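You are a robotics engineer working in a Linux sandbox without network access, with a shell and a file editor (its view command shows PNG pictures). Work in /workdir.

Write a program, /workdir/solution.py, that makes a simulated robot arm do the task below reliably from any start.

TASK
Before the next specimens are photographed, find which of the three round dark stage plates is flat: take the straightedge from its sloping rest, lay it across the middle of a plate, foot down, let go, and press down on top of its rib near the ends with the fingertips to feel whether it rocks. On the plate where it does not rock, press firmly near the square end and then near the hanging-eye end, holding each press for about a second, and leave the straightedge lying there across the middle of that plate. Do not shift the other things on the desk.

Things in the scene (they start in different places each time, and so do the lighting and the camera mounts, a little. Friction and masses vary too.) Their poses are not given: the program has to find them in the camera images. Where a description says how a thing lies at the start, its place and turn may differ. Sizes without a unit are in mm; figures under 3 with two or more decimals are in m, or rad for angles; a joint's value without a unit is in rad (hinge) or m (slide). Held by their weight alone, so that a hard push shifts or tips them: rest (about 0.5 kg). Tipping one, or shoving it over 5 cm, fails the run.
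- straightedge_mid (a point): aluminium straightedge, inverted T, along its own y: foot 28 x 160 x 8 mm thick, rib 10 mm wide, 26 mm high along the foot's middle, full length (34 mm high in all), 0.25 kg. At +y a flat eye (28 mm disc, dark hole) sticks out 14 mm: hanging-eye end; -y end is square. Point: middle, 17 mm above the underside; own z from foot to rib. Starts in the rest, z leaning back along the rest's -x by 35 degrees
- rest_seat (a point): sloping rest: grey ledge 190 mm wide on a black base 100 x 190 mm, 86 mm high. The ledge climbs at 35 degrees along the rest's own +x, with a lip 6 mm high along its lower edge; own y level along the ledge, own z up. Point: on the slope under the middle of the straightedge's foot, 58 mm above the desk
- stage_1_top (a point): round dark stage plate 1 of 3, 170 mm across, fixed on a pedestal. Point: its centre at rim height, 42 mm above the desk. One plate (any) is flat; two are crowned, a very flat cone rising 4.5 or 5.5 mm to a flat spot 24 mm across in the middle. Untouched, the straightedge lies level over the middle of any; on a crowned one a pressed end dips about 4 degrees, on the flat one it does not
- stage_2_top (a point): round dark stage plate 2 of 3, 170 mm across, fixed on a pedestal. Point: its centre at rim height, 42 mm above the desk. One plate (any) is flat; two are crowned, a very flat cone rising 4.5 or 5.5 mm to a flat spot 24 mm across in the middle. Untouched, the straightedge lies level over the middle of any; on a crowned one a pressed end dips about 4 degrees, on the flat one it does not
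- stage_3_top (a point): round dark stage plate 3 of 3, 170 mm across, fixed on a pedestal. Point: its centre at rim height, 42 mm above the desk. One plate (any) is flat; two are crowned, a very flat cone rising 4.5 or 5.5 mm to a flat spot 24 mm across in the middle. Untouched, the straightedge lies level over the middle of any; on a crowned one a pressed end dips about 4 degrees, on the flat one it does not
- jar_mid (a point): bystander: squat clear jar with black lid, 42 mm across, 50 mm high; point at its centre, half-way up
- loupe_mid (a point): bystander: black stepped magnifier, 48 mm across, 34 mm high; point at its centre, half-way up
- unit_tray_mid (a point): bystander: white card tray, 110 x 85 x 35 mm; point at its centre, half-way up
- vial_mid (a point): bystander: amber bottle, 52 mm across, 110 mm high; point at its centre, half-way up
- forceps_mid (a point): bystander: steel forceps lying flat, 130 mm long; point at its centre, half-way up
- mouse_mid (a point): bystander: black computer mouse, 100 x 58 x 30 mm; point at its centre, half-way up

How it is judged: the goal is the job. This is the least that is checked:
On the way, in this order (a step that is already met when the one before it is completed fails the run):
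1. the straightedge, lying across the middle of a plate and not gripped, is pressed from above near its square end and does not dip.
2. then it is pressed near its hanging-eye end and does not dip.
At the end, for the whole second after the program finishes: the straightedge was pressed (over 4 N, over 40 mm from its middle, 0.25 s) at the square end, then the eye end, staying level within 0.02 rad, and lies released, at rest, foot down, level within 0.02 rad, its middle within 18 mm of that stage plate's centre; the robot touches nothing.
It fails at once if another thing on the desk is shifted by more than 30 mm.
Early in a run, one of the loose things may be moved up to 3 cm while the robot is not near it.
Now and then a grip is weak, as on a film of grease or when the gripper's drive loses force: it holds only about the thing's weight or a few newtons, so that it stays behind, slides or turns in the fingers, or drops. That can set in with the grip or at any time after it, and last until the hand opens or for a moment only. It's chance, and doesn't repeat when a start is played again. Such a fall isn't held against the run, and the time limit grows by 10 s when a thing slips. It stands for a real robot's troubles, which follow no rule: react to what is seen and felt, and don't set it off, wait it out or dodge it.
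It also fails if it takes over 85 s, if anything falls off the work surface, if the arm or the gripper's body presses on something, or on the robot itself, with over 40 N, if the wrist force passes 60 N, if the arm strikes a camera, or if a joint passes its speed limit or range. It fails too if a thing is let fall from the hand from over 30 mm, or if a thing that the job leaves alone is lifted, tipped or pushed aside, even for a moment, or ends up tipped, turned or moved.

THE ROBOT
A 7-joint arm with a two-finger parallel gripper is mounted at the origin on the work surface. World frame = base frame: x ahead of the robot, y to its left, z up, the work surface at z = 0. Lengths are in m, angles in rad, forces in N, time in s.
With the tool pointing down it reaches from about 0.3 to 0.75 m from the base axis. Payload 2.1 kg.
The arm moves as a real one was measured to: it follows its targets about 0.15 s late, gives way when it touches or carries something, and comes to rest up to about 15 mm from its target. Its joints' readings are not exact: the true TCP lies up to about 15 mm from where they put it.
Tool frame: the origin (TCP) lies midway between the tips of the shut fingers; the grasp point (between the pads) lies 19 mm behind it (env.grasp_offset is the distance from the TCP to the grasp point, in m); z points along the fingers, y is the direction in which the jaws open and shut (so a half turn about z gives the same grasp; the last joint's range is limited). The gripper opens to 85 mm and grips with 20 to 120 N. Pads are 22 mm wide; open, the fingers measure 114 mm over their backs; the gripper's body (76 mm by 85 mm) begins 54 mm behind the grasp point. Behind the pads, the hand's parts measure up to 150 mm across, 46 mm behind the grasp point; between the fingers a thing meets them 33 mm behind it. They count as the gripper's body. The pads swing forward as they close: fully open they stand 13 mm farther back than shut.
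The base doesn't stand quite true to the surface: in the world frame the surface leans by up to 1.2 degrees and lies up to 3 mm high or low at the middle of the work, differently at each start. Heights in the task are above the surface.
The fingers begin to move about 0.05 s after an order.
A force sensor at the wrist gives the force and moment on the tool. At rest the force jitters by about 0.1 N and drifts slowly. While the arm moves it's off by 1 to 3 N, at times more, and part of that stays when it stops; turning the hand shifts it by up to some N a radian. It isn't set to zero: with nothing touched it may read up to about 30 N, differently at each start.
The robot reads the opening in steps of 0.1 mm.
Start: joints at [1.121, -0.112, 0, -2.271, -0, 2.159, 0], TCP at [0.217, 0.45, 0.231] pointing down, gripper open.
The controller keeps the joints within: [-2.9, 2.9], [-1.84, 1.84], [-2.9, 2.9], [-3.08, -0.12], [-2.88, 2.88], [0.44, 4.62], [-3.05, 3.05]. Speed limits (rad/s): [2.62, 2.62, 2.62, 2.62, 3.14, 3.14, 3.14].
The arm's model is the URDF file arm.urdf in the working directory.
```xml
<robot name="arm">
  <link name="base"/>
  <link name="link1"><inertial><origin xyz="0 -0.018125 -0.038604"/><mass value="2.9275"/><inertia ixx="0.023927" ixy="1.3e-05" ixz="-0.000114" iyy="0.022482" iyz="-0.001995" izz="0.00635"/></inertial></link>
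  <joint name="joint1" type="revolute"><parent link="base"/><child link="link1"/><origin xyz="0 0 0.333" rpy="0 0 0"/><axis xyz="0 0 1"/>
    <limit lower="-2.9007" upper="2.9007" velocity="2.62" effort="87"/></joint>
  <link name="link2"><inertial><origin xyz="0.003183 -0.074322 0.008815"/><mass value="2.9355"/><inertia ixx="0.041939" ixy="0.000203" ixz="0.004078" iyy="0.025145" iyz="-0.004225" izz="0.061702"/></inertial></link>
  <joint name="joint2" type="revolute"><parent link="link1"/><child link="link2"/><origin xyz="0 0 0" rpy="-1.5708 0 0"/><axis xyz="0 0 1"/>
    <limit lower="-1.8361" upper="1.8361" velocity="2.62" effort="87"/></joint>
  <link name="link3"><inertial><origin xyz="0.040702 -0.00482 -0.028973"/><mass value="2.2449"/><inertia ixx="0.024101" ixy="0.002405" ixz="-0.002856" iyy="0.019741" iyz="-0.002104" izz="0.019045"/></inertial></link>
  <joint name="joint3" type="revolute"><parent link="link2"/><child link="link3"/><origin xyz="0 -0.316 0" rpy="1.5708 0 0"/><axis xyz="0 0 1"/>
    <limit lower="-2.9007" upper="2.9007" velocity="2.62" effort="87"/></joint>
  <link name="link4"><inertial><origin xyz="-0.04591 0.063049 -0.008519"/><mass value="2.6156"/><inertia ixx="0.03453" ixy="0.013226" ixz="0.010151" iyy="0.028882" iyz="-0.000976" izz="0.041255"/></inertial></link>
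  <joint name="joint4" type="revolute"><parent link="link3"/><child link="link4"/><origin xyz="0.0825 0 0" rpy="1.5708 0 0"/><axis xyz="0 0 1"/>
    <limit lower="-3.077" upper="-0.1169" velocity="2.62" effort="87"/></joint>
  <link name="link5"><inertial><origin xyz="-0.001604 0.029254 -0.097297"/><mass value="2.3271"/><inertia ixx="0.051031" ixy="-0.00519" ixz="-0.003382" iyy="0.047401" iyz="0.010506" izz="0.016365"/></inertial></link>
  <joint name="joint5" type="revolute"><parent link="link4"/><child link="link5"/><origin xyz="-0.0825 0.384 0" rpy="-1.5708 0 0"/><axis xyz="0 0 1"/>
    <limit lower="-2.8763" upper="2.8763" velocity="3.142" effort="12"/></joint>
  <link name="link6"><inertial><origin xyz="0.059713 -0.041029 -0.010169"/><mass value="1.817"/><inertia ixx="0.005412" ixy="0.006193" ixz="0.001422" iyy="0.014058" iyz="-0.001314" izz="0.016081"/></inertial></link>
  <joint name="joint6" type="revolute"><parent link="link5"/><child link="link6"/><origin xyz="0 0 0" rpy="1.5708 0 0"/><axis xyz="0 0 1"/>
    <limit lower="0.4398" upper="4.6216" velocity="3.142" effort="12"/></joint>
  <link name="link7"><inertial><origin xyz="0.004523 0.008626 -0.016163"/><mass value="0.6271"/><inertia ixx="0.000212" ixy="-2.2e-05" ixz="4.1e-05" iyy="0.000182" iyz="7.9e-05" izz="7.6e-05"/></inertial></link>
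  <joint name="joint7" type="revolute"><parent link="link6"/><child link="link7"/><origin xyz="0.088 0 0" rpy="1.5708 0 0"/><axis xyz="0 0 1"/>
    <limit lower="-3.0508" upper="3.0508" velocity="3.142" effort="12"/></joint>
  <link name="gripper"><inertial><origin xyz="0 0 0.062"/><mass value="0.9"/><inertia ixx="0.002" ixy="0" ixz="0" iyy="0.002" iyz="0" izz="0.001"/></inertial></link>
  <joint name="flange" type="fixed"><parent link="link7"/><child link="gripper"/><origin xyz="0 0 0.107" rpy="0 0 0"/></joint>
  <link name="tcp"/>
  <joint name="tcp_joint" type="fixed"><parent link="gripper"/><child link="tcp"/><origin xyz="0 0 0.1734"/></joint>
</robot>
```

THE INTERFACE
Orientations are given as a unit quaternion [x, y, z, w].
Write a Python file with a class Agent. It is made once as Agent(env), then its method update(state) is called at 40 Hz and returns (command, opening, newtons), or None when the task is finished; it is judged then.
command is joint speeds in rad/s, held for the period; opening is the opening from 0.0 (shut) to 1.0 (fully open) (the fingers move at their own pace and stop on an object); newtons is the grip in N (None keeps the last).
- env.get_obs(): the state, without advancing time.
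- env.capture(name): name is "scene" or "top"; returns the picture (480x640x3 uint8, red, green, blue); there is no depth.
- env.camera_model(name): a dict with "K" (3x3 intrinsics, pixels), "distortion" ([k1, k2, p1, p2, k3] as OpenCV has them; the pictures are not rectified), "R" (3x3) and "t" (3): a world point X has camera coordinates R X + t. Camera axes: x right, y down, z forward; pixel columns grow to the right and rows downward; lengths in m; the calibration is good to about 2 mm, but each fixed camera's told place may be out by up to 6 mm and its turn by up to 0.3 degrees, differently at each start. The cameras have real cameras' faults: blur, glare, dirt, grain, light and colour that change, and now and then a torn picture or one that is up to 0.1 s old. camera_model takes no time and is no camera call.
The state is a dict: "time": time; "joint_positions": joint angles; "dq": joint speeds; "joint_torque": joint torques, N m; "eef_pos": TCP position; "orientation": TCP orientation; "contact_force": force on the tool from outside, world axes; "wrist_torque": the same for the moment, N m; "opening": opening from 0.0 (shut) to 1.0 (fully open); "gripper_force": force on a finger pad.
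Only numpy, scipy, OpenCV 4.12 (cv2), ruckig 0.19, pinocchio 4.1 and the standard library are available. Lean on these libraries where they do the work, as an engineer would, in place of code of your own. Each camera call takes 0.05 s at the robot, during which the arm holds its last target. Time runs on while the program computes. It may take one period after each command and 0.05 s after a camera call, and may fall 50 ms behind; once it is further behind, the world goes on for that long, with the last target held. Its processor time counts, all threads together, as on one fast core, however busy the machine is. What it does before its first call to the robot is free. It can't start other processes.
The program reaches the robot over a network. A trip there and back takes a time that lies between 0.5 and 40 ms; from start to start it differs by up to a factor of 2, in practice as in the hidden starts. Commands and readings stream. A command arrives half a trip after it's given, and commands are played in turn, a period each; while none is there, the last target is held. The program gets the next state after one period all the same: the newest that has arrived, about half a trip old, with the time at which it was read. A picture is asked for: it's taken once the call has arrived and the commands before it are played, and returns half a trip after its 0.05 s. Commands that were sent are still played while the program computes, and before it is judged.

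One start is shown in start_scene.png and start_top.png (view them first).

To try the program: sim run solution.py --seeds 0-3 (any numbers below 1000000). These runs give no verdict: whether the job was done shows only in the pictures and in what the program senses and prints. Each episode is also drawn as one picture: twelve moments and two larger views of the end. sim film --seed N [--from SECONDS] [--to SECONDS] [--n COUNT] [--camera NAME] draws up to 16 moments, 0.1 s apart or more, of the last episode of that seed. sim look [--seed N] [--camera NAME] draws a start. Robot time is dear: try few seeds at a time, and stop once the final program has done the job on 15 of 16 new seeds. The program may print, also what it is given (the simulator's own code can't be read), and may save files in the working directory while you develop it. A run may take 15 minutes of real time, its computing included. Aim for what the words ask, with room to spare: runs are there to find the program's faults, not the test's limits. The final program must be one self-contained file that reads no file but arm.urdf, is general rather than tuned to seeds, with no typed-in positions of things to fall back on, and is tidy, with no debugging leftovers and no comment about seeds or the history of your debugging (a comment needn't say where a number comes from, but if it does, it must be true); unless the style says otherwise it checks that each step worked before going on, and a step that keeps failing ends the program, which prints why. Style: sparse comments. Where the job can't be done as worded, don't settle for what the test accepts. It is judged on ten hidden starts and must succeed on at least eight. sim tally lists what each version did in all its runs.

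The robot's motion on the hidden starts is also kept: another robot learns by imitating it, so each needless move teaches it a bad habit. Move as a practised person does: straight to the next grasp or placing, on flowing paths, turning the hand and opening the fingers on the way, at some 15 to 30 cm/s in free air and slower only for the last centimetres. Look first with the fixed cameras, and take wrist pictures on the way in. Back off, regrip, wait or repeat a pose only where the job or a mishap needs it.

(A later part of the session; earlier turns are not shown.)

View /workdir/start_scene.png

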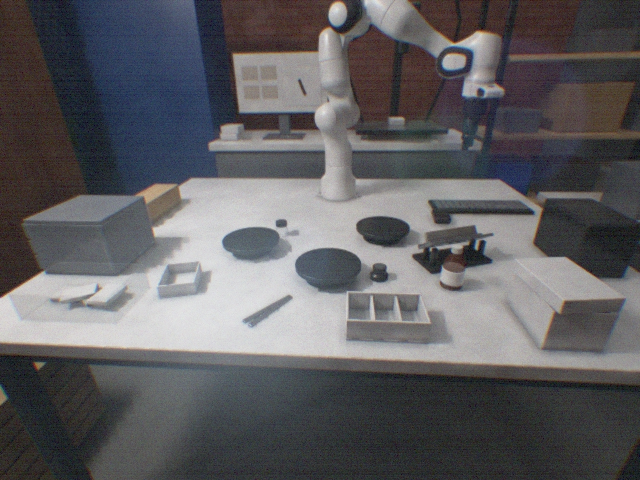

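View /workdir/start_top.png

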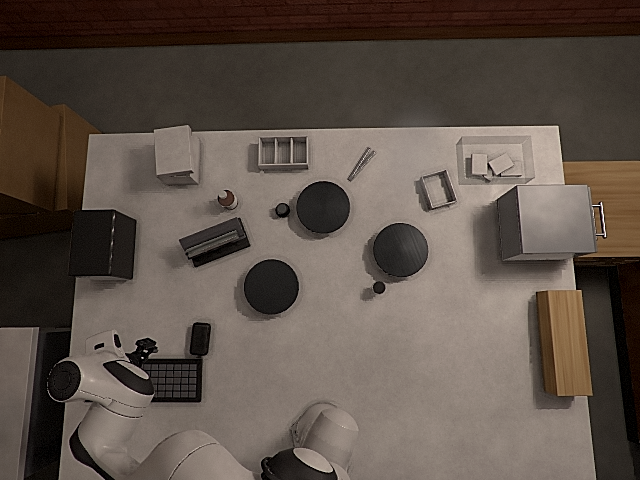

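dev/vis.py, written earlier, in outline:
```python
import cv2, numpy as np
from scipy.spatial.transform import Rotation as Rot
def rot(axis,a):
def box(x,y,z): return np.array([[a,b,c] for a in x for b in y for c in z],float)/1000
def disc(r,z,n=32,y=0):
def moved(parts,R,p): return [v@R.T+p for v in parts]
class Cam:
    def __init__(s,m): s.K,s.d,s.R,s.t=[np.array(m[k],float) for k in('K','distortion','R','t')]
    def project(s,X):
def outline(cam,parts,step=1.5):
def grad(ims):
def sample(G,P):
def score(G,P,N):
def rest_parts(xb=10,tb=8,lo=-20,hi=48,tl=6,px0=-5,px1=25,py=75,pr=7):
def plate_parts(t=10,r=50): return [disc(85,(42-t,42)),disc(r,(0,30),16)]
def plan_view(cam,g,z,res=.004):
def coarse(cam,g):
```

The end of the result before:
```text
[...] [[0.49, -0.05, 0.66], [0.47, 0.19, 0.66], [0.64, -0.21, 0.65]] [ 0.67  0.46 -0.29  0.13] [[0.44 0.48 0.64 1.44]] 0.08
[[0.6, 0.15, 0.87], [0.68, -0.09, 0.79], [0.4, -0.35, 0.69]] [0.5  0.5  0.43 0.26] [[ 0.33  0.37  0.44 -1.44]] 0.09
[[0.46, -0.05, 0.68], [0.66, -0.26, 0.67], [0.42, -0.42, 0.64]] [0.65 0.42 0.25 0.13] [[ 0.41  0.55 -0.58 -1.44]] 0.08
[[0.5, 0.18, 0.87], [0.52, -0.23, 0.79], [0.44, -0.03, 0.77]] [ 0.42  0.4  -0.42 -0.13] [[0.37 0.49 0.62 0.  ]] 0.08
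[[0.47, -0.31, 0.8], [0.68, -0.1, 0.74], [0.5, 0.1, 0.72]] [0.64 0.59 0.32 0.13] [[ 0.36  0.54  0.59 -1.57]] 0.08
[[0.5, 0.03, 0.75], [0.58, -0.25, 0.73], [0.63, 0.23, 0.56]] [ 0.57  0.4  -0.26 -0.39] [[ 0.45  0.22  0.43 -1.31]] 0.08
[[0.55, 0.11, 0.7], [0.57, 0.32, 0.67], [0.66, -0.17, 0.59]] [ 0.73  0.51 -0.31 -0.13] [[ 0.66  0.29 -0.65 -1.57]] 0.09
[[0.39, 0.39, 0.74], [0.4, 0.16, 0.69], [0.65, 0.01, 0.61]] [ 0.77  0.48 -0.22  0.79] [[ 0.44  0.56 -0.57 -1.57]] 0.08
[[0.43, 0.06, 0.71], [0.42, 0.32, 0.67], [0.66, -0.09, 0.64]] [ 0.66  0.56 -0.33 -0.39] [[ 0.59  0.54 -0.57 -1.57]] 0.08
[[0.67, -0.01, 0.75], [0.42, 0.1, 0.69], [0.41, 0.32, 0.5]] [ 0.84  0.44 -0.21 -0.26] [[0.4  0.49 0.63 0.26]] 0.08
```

```bash
cd /workdir; cat > dev/t2.py <<'E'
import sys;sys.path.insert(0,'dev')
from vis import *; import pickle,glob,time
from scipy.optimize import minimize
def align(G,P,N,r=6,st=1.):
    s=np.arange(-r,r+.01,st); S=np.stack(np.meshgrid(s,s),-1).reshape(-1,1,2)
    sc=score(G,P[None]+S,N); return S[sc.argmax(),0],sc.max()
def fine(G,P,N,r=6):
    a,_=align(G,P,N,r); b,s=align(G,P+a,N,.8,.2); return a+b,s
D=[]
for f in sorted(glob.glob('dev/data/g*.pkl')):
    d=pickle.load(open(f,'rb')); c=Cam(d['top_cam']); g,G=grad(d['top']); pl,b=coarse(c,g)
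    D.append(dict(d=d,c=[c,Cam(d['scene_cam'])],G=[G,grad(d['scene'])[1]],pl=pl,r=np.array(b[0][1:])))
def pose(e,parts): return moved(parts,rot('z',e['r'][2]),np.r_[e['r'][:2],0])
def refit(prm,r):
    parts=rest_parts(**prm)
    for e in D:
        best=[]
        for da in np.linspace(-1,1,9)*(.15 if r>3 else .02):
            P,N=outline(e['c'][0],moved(parts,rot('z',e['r'][2]+da),np.r_[e['r'][:2],0])); s,sc=fine(e['G'][0],P,N,r); best.append((sc,da,s))
        sc,da,s=max(best,key=lambda x:x[0]); e['r']+=[-s[1]*.003,-s[0]*.003,da]
        e['s']=[fine(e['G'][k],*outline(e['c'][k],pose(e,parts)),7)[0] for k in(0,1)]
def tot(prm):
    parts=rest_parts(**prm); t=0
    for e in D:
        for k in(0,1):
            P,N=outline(e['c'][k],pose(e,parts)); t+=align(e['G'][k],P+e['s'][k],N,.75,.25)[1]
    return t/32
prm=dict(xb=10,tb=8,lo=-20,hi=48,tl=6,px0=-5,px1=25,py=75,pr=7)
refit(prm,8); refit(prm,2)
for it in range(4):
    for k in prm:
        v=[(tot({**prm,k:prm[k]+d}),prm[k]+d) for d in(-2,-1,0,1,2)]; prm[k]=max(v)[1]
    refit(prm,2); print(prm,max(v)[0],flush=True)
for k,n in enumerate(('top','scene')):
    o=[]
    for e in D:
        P,N=outline(e['c'][k],pose(e,rest_parts(**prm))); P=P+e['s'][k]; u,v=P.mean(0).astype(int)
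        im=np.mean(e['d'][n],0)[v-42:v+42,u-50:u+50,::-1]; im=(im/np.percentile(im,98))**.7*240
        im=cv2.resize(im,None,fx=5,fy=5,interpolation=cv2.INTER_CUBIC).clip(0,255).astype('u1')
        if k==0:
            T=moved(moved([box((-5,5),(-80,80),(34,34))],rot('y',-LEAN),np.array([0,0,.058])),rot('z',e['r'][2]),np.r_[e['r'][:2],0])
            P=np.vstack([P,outline(e['c'][0],T,4)[0]+e['s'][0]])
        for p in P: cv2.circle(im,tuple(((p-[u-50,v-42]+.5)*5).astype(int).tolist()),1,(0,0,255),-1)
        o.append(im)
    cv2.imwrite(f'dev/z_{n}.png',np.vstack([np.hstack(o[i:i+4]) for i in range(0,16,4)]))
for e in D: print(e['r'].round(3),np.round(e['s'],1).tolist())
for t in (6,8,10,12,14):
  for r in (30,40,50,60):
    print(t,r,np.round([np.mean([fine(e['G'][k],*outline(e['c'][k],moved(plate_parts(t,r),np.eye(3),np.r_[p[:2],0])))[1] for e in D for p in e['pl']]) for k in(0,1)],3))
E
time python3 dev/t2.py
```

View /workdir/dev/z_top.png

View /workdir/dev/z_scene.png

```text
{'xb': 8, 'tb': 10, 'lo': -21, 'hi': 47, 'tl': 7, 'px0': -3, 'px1': 24, 'py': 75, 'pr': 7} 0.737863943153655
{'xb': 8, 'tb': 10, 'lo': -23, 'hi': 47, 'tl': 7, 'px0': -3, 'px1': 23, 'py': 75, 'pr': 7} 0.7394220685026542
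{'xb': 8, 'tb': 10, 'lo': -23, 'hi': 47, 'tl': 7, 'px0': -3, 'px1': 24, 'py': 75, 'pr': 7} 0.7400305192735472
{'xb': 8, 'tb': 10, 'lo': -23, 'hi': 47, 'tl': 7, 'px0': -3, 'px1': 24, 'py': 75, 'pr': 7} 0.740024863513007
[ 0.669  0.193 -0.775] [[-0.0, -0.0], [-0.6, -4.0]]
[ 0.427  0.394 -0.304] [[-0.0, -0.0], [-1.0, -3.0]]
[ 0.613  0.285 -0.078] [[-0.0, -0.0], [1.2, 0.6]]
[ 0.376 -0.429  0.126] [[-0.0, -0.0], [-3.6, 1.2]]
[ 0.438 -0.339  0.136] [[-0.0, -0.0], [-1.2, -3.4]]
[ 0.649  0.233 -0.378] [[-0.0, -0.0], [-0.4, -1.8]]
[ 0.465 -0.289  0.078] [[-0.0, -0.0], [1.2, 0.2]]
[0.494 0.438 0.234] [[-0.0, -0.0], [-1.0, -2.2]]
[0.419 0.251 0.098] [[-0.0, -0.0], [1.0, 1.8]]
[ 0.395 -0.426 -0.163] [[-0.0, -0.0], [-3.0, 0.8]]
[0.587 0.328 0.191] [[-0.0, -0.0], [-1.4, -0.6]]
[ 0.403 -0.261 -0.445] [[-0.0, -0.0], [-0.2, -0.0]]
[ 0.513 -0.311 -0.113] [[-0.0, -0.0], [-2.0, 0.4]]
[ 0.474 -0.227  0.705] [[-0.0, -0.0], [-0.8, 0.2]]
[ 0.563 -0.33  -0.373] [[-0.0, -0.0], [0.4, 3.6]]
[ 0.436 -0.204 -0.314] [[-0.0, -0.0], [-0.4, -1.2]]
6 30 [0.886 0.519]
6 40 [0.886 0.57 ]
6 50 [0.886 0.66 ]
6 60 [0.886 0.72 ]
8 30 [0.886 0.525]
8 40 [0.886 0.573]
8 50 [0.886 0.663]
8 60 [0.886 0.731]
10 30 [0.885 0.524]
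10 40 [0.885 0.568]
10 50 [0.885 0.66 ]
10 60 [0.885 0.731]
12 30 [0.884 0.526]
12 40 [0.884 0.564]
12 50 [0.884 0.651]
12 60 [0.884 0.725]
14 30 [0.882 0.537]
14 40 [0.882 0.569]
14 50 [0.882 0.64 ]
14 60 [0.882 0.71 ]

real	0m19.158s
user	0m19.555s
sys	0m0.159s
```

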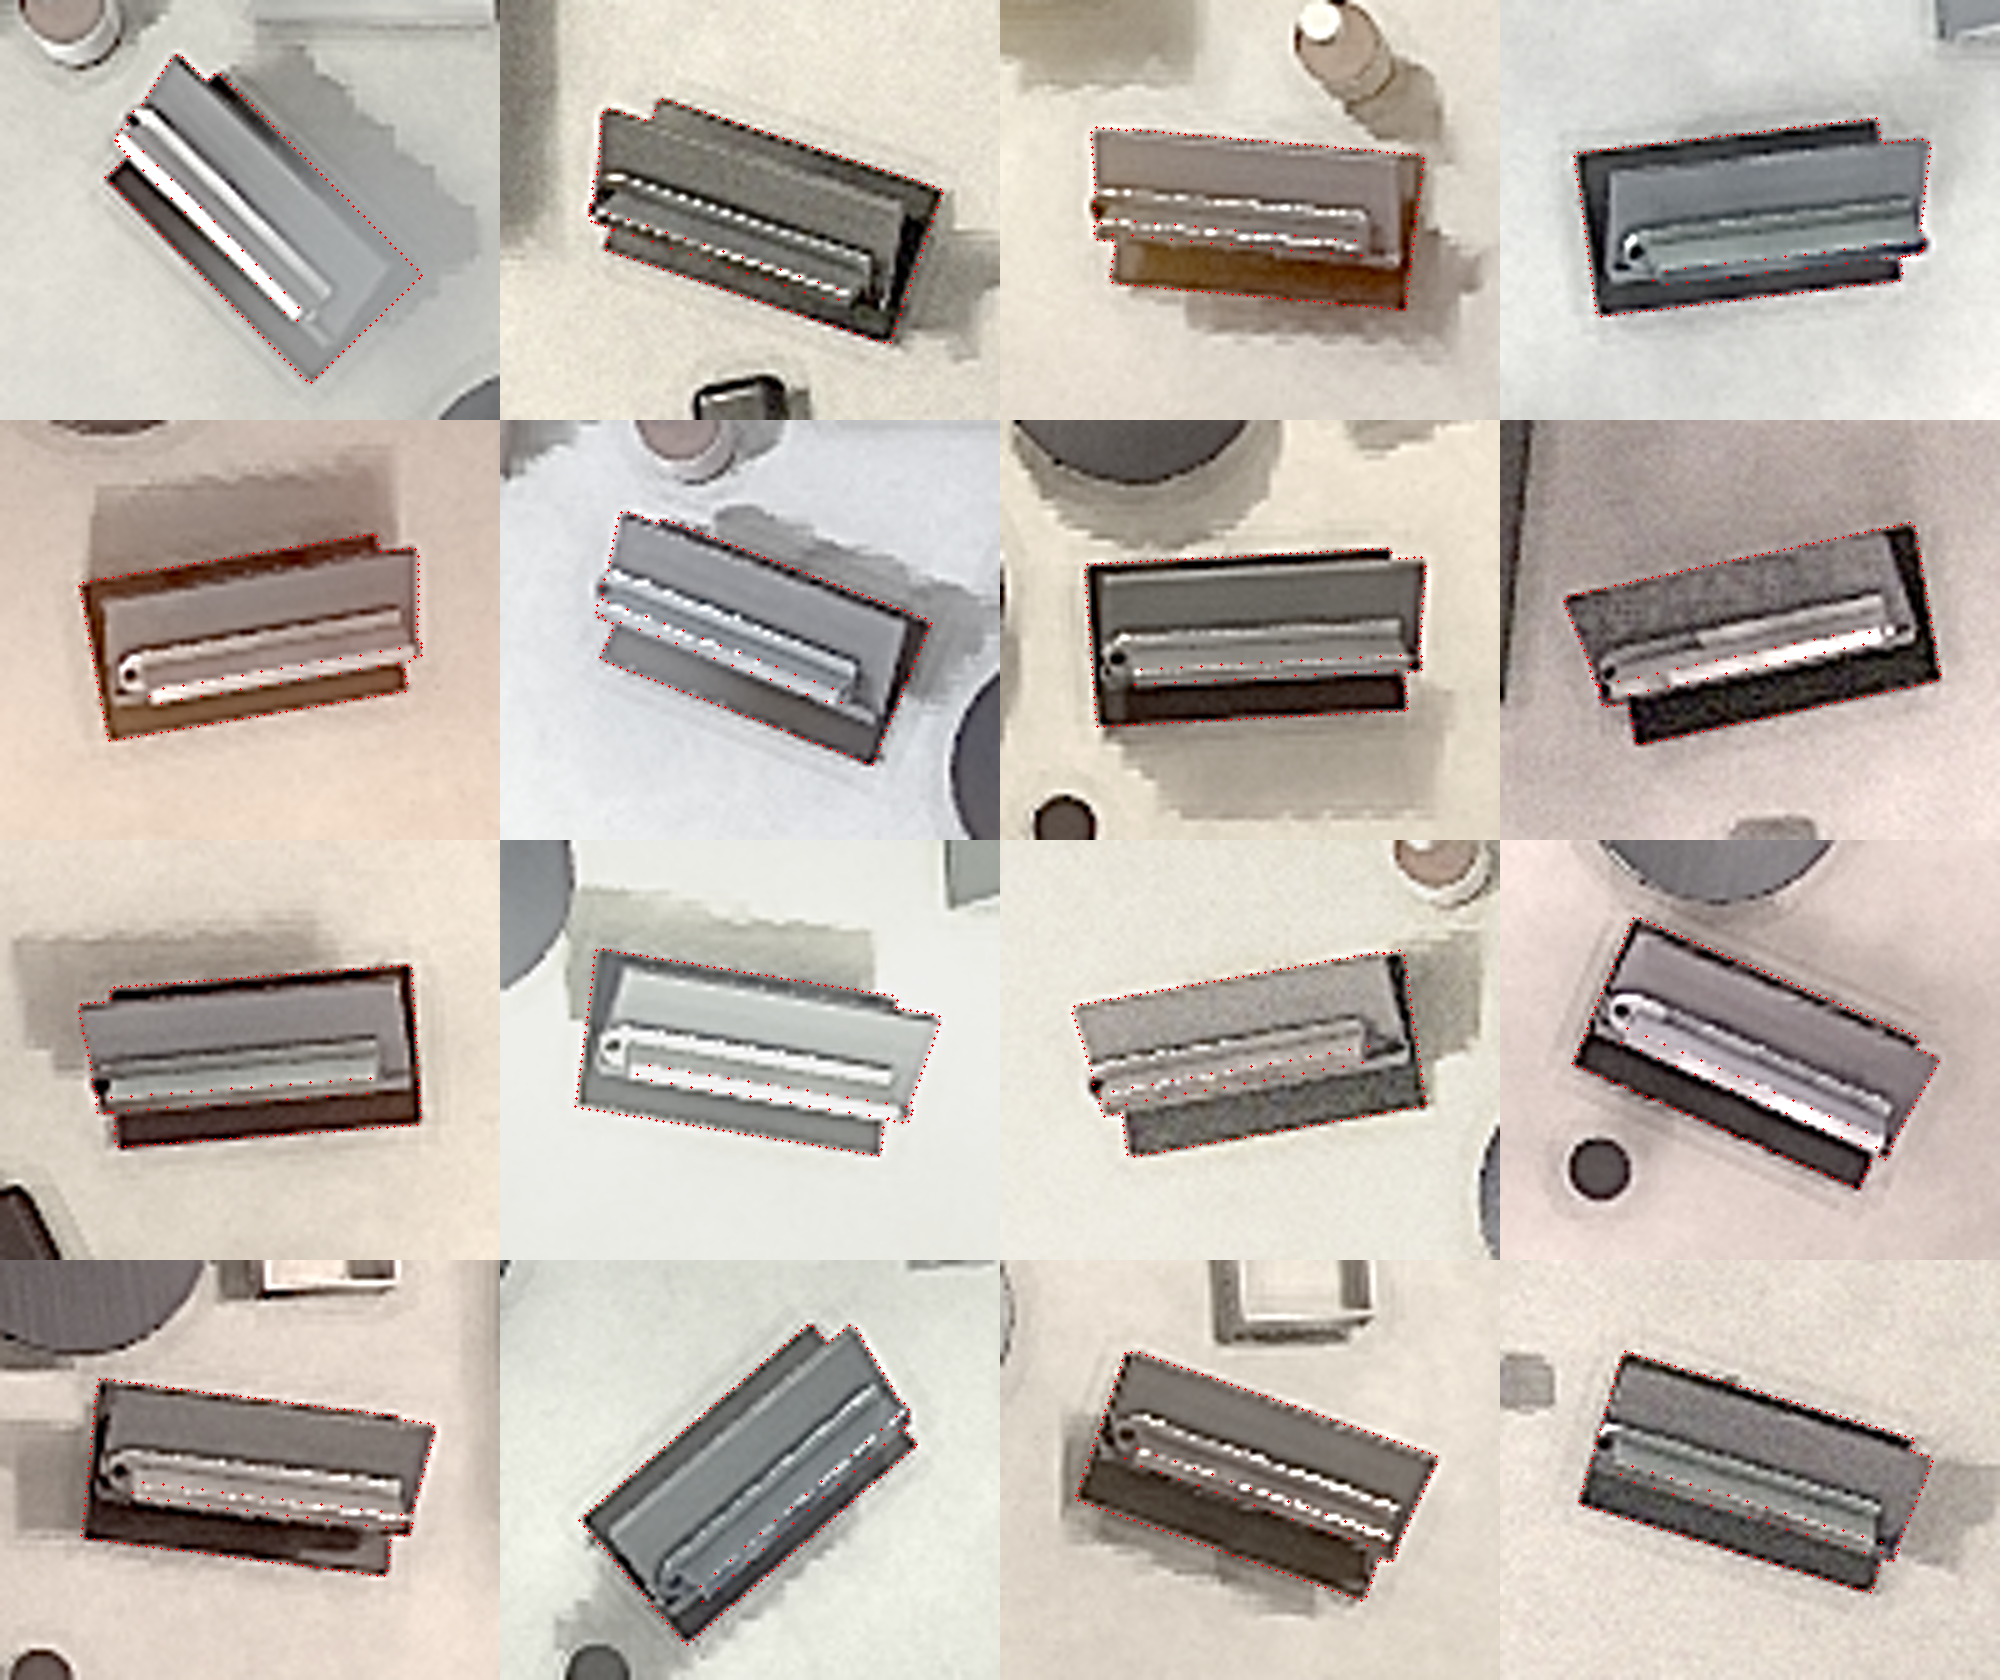

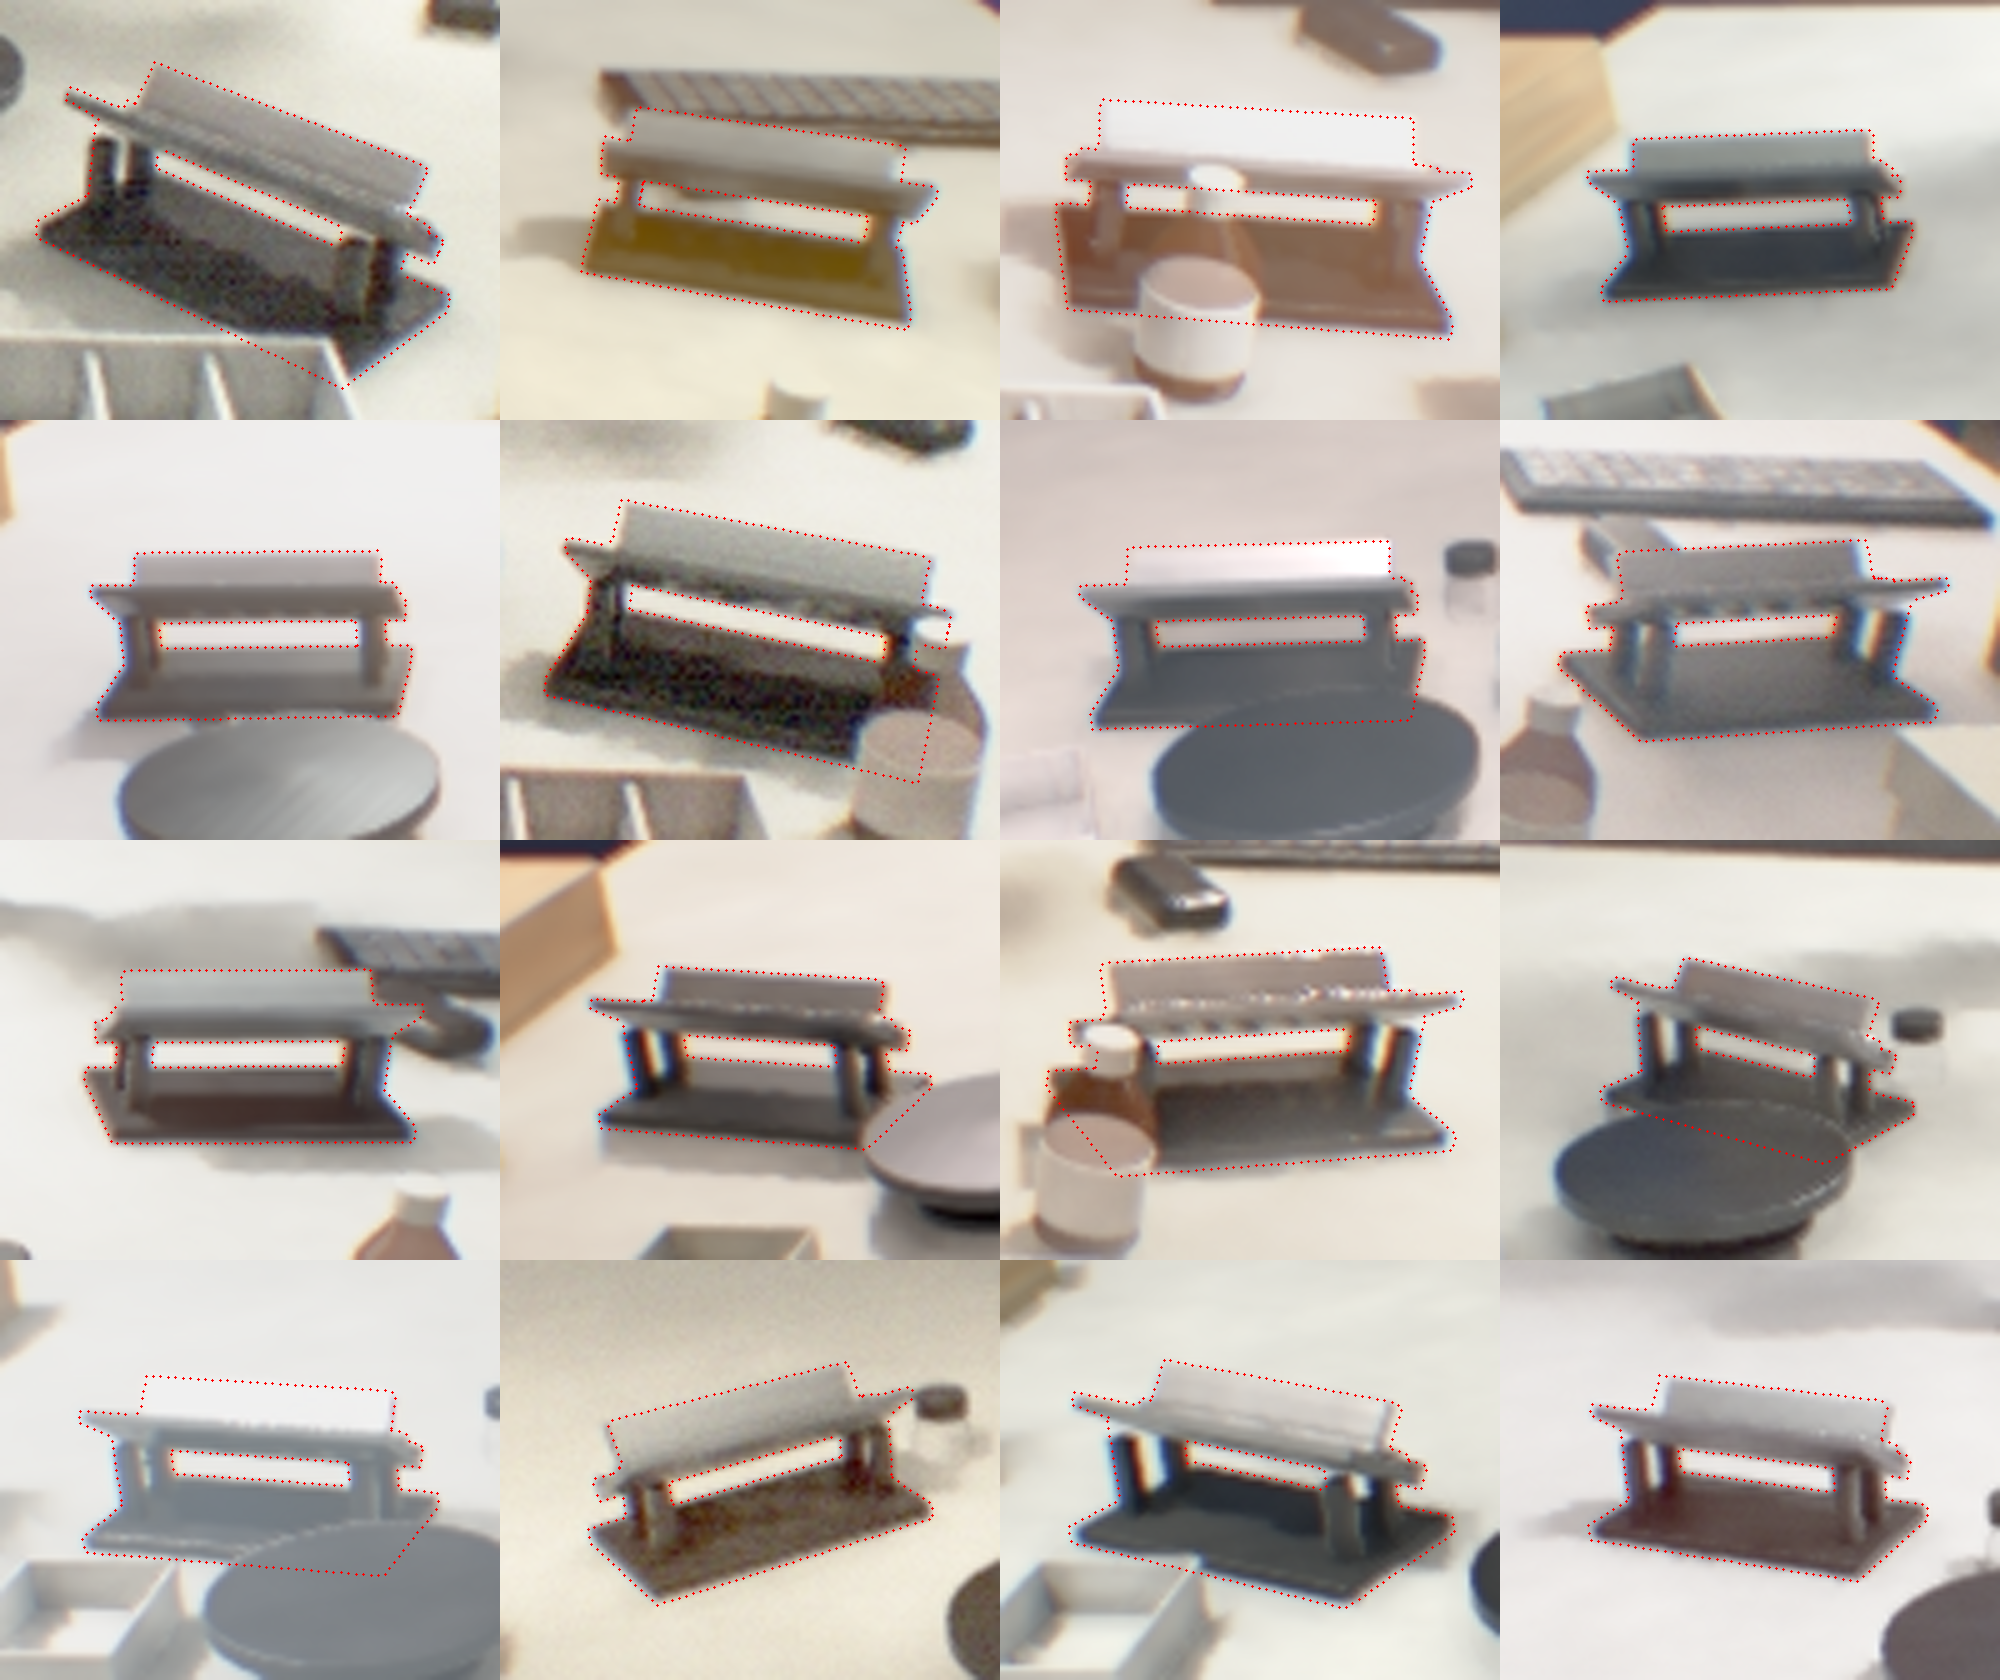

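```bash
cd /workdir; (cat dev/vis.py; cat <<'E'
import pinocchio as pin, pickle, glob
DT=.025
class Agent:
    def __init__(s,env):
        s.env=env; s.m=pin.buildModelFromUrdf('arm.urdf'); s.d=s.m.createData(); s.f=s.m.getFrameId('tcp')
        s.g=None; s.log=[]; s.pics=[]; s.op=1.; s.tag=''
    def fk(s,q):
        pin.framesForwardKinematics(s.m,s.d,q); M=s.d.oMf[s.f]; return M.translation.copy(),M.rotation.copy()
    def ik(s,q,p,R):
        for i in range(3):
            a,B=s.fk(q); J=pin.computeFrameJacobian(s.m,s.d,q,s.f,pin.LOCAL_WORLD_ALIGNED)
            q=q+J.T@np.linalg.solve(J@J.T+1e-5*np.eye(6),np.r_[p-a,pin.log3(R@B.T)])
        return q
    def update(s,st):
        s.st=st
        if s.g is None: s.q=st['joint_positions'].copy(); s.g=s.run()
        q0=s.q.copy()
        try: next(s.g)
        except StopIteration:
            k=len(glob.glob('/workdir/dev/data/e*.pkl'))
            pickle.dump(dict(log=s.log,pics=s.pics,cams=s.cams,pl=s.pl,r=s.r),open(f'/workdir/dev/data/e{k:03d}.pkl','wb')); return None
        s.log.append(dict(st,qt=s.q.copy(),pt=s.fk(s.q)[0],tag=s.tag,op=s.op))
        return (s.q-q0)/DT,s.op,40
    def move(s,p,R,T):
        a,B=s.fk(s.q); w=pin.log3(R@B.T); n=int(T/DT)
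        for i in range(1,n+1):
            u=i/n; u=u**3*(10-15*u+6*u*u); s.q=s.ik(s.q,a+u*(p-a),pin.exp3(w*u)@B); yield
    def wait(s,T):
        for i in range(int(T/DT)): yield
    def pic(s):
        s.pics.append(dict(st=s.st,**{n:[s.env.capture(n) for i in range(2)] for n in('top','scene')}))
    def run(s):
        s.cams={n:s.env.camera_model(n) for n in('top','scene')}; s.pic()
        pl,b=coarse(Cam(s.cams['top']),grad(s.pics[0]['top'])[0]); s.pl=pl; s.r=r=b[0][1:]
        D=np.diag([1.,-1,-1]); Rb=rot('z',r[2])@rot('y',-LEAN); Rg=Rb@rot('z',np.pi/2)@D
        p=np.array([r[0],r[1],.058])+Rb[:,2]*.08
        s.tag='pre'; s.op=.6
        yield from s.move(p+[0,0,.06],Rg,3); yield from s.move(p,Rg,.8); yield from s.wait(.8); s.pic()
        yield from s.move(p+[0,0,.06],Rg,.8)
        for k,(x,y,_) in enumerate(sorted(pl,key=lambda a:np.hypot(a[0]-r[0],a[1]-r[1]))):
            s.tag='go'; s.op=[1,.5,0.][k]; R=rot('z',np.arctan2(y,x)+[1.57,0,1.2][k])@D
            yield from s.move(np.array([x,y,.16]),R,1.8); yield from s.move(np.array([x,y,.09]),R,.7); yield from s.wait(.6); s.pic()
            s.op=0; yield from s.wait(.6); s.pic()
            s.tag='down'; f0=s.st['contact_force'][2]; z=.09
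            while s.st['contact_force'][2]-f0<10 and z>0:
                z-=[.01,.02,.03][k]*DT; s.q=s.ik(s.q,np.array([x,y,z]),R); yield
            s.tag='hold'; yield from s.wait(.6); s.pic(); s.tag='up'
            yield from s.move(np.array([x,y,.16]),R,1.)
E
) > dev/explore.py; sim run dev/explore.py --seeds 1-1
cat > dev/plot.py <<'E'
import cv2,numpy as np
def plot(fn,t,rows,W=1800,H=230):
    out=[]
    for name,Y in rows:
        Y=np.asarray(Y,float).reshape(len(t),-1); im=np.full((H,W,3),255,'u1'); lo,hi=Y.min(),Y.max()+1e-9
        X=50+(t-t[0])/(t[-1]-t[0])*(W-60); f=lambda y:H-15-(y-lo)/(hi-lo)*(H-30)
        st=10**np.floor(np.log10((hi-lo)/2)); st*=1 if (hi-lo)/st<10 else 2
        for v in np.arange(np.ceil(lo/st)*st,hi,st): cv2.line(im,(50,int(f(v))),(W,int(f(v))),(220,)*3); cv2.putText(im,f'{v:.3g}',(0,int(f(v))+4),0,.4,(0,0,0))
        for v in np.arange(np.ceil(t[0]),t[-1]): x=int(np.interp(v,t,X)); cv2.line(im,(x,0),(x,H),(220,)*3); cv2.putText(im,f'{v:.0f}',(x,H-2),0,.4,(0,0,0))
        for k in range(Y.shape[1]): cv2.polylines(im,[np.c_[X,f(Y[:,k])].astype('i4')],False,[(0,0,255),(0,150,0),(255,0,0),(0,150,200),(200,0,200),(150,150,0),(0,0,0)][k],1,cv2.LINE_AA)
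        cv2.putText(im,name,(60,14),0,.5,(0,0,0)); out.append(im)
    cv2.imwrite(fn,np.vstack(out))
E
cat > dev/t3.py <<'E'
import sys;sys.path.insert(0,'dev')
from plot import *; import pickle
d=pickle.load(open('dev/data/e000.pkl','rb')); L=d['log']; A=lambda k:np.array([l[k] for l in L]); t=A('time')
plot('dev/p.png',t,[('p',A('eef_pos')),('err mm',1e3*(A('eef_pos')-A('pt'))),('qerr mrad',1e3*(A('joint_positions')-A('qt'))),('F',A('contact_force')-A('contact_force')[0]),('M',A('wrist_torque')-A('wrist_torque')[0]),('open',np.c_[A('opening'),A('op')])])
E
python3 dev/t3.py
```

View /workdir/dev/p.png

```text
seed 1: ran (38.36 s)
  peaks (forces smoothed over 0.04 s; joint_speed as a share of its limit): {'wrist_N': 21.65, 'joint_speed': 0.73}
seed 1 drawn, picture: /workdir/pics/film_17_1.png
1 run
```

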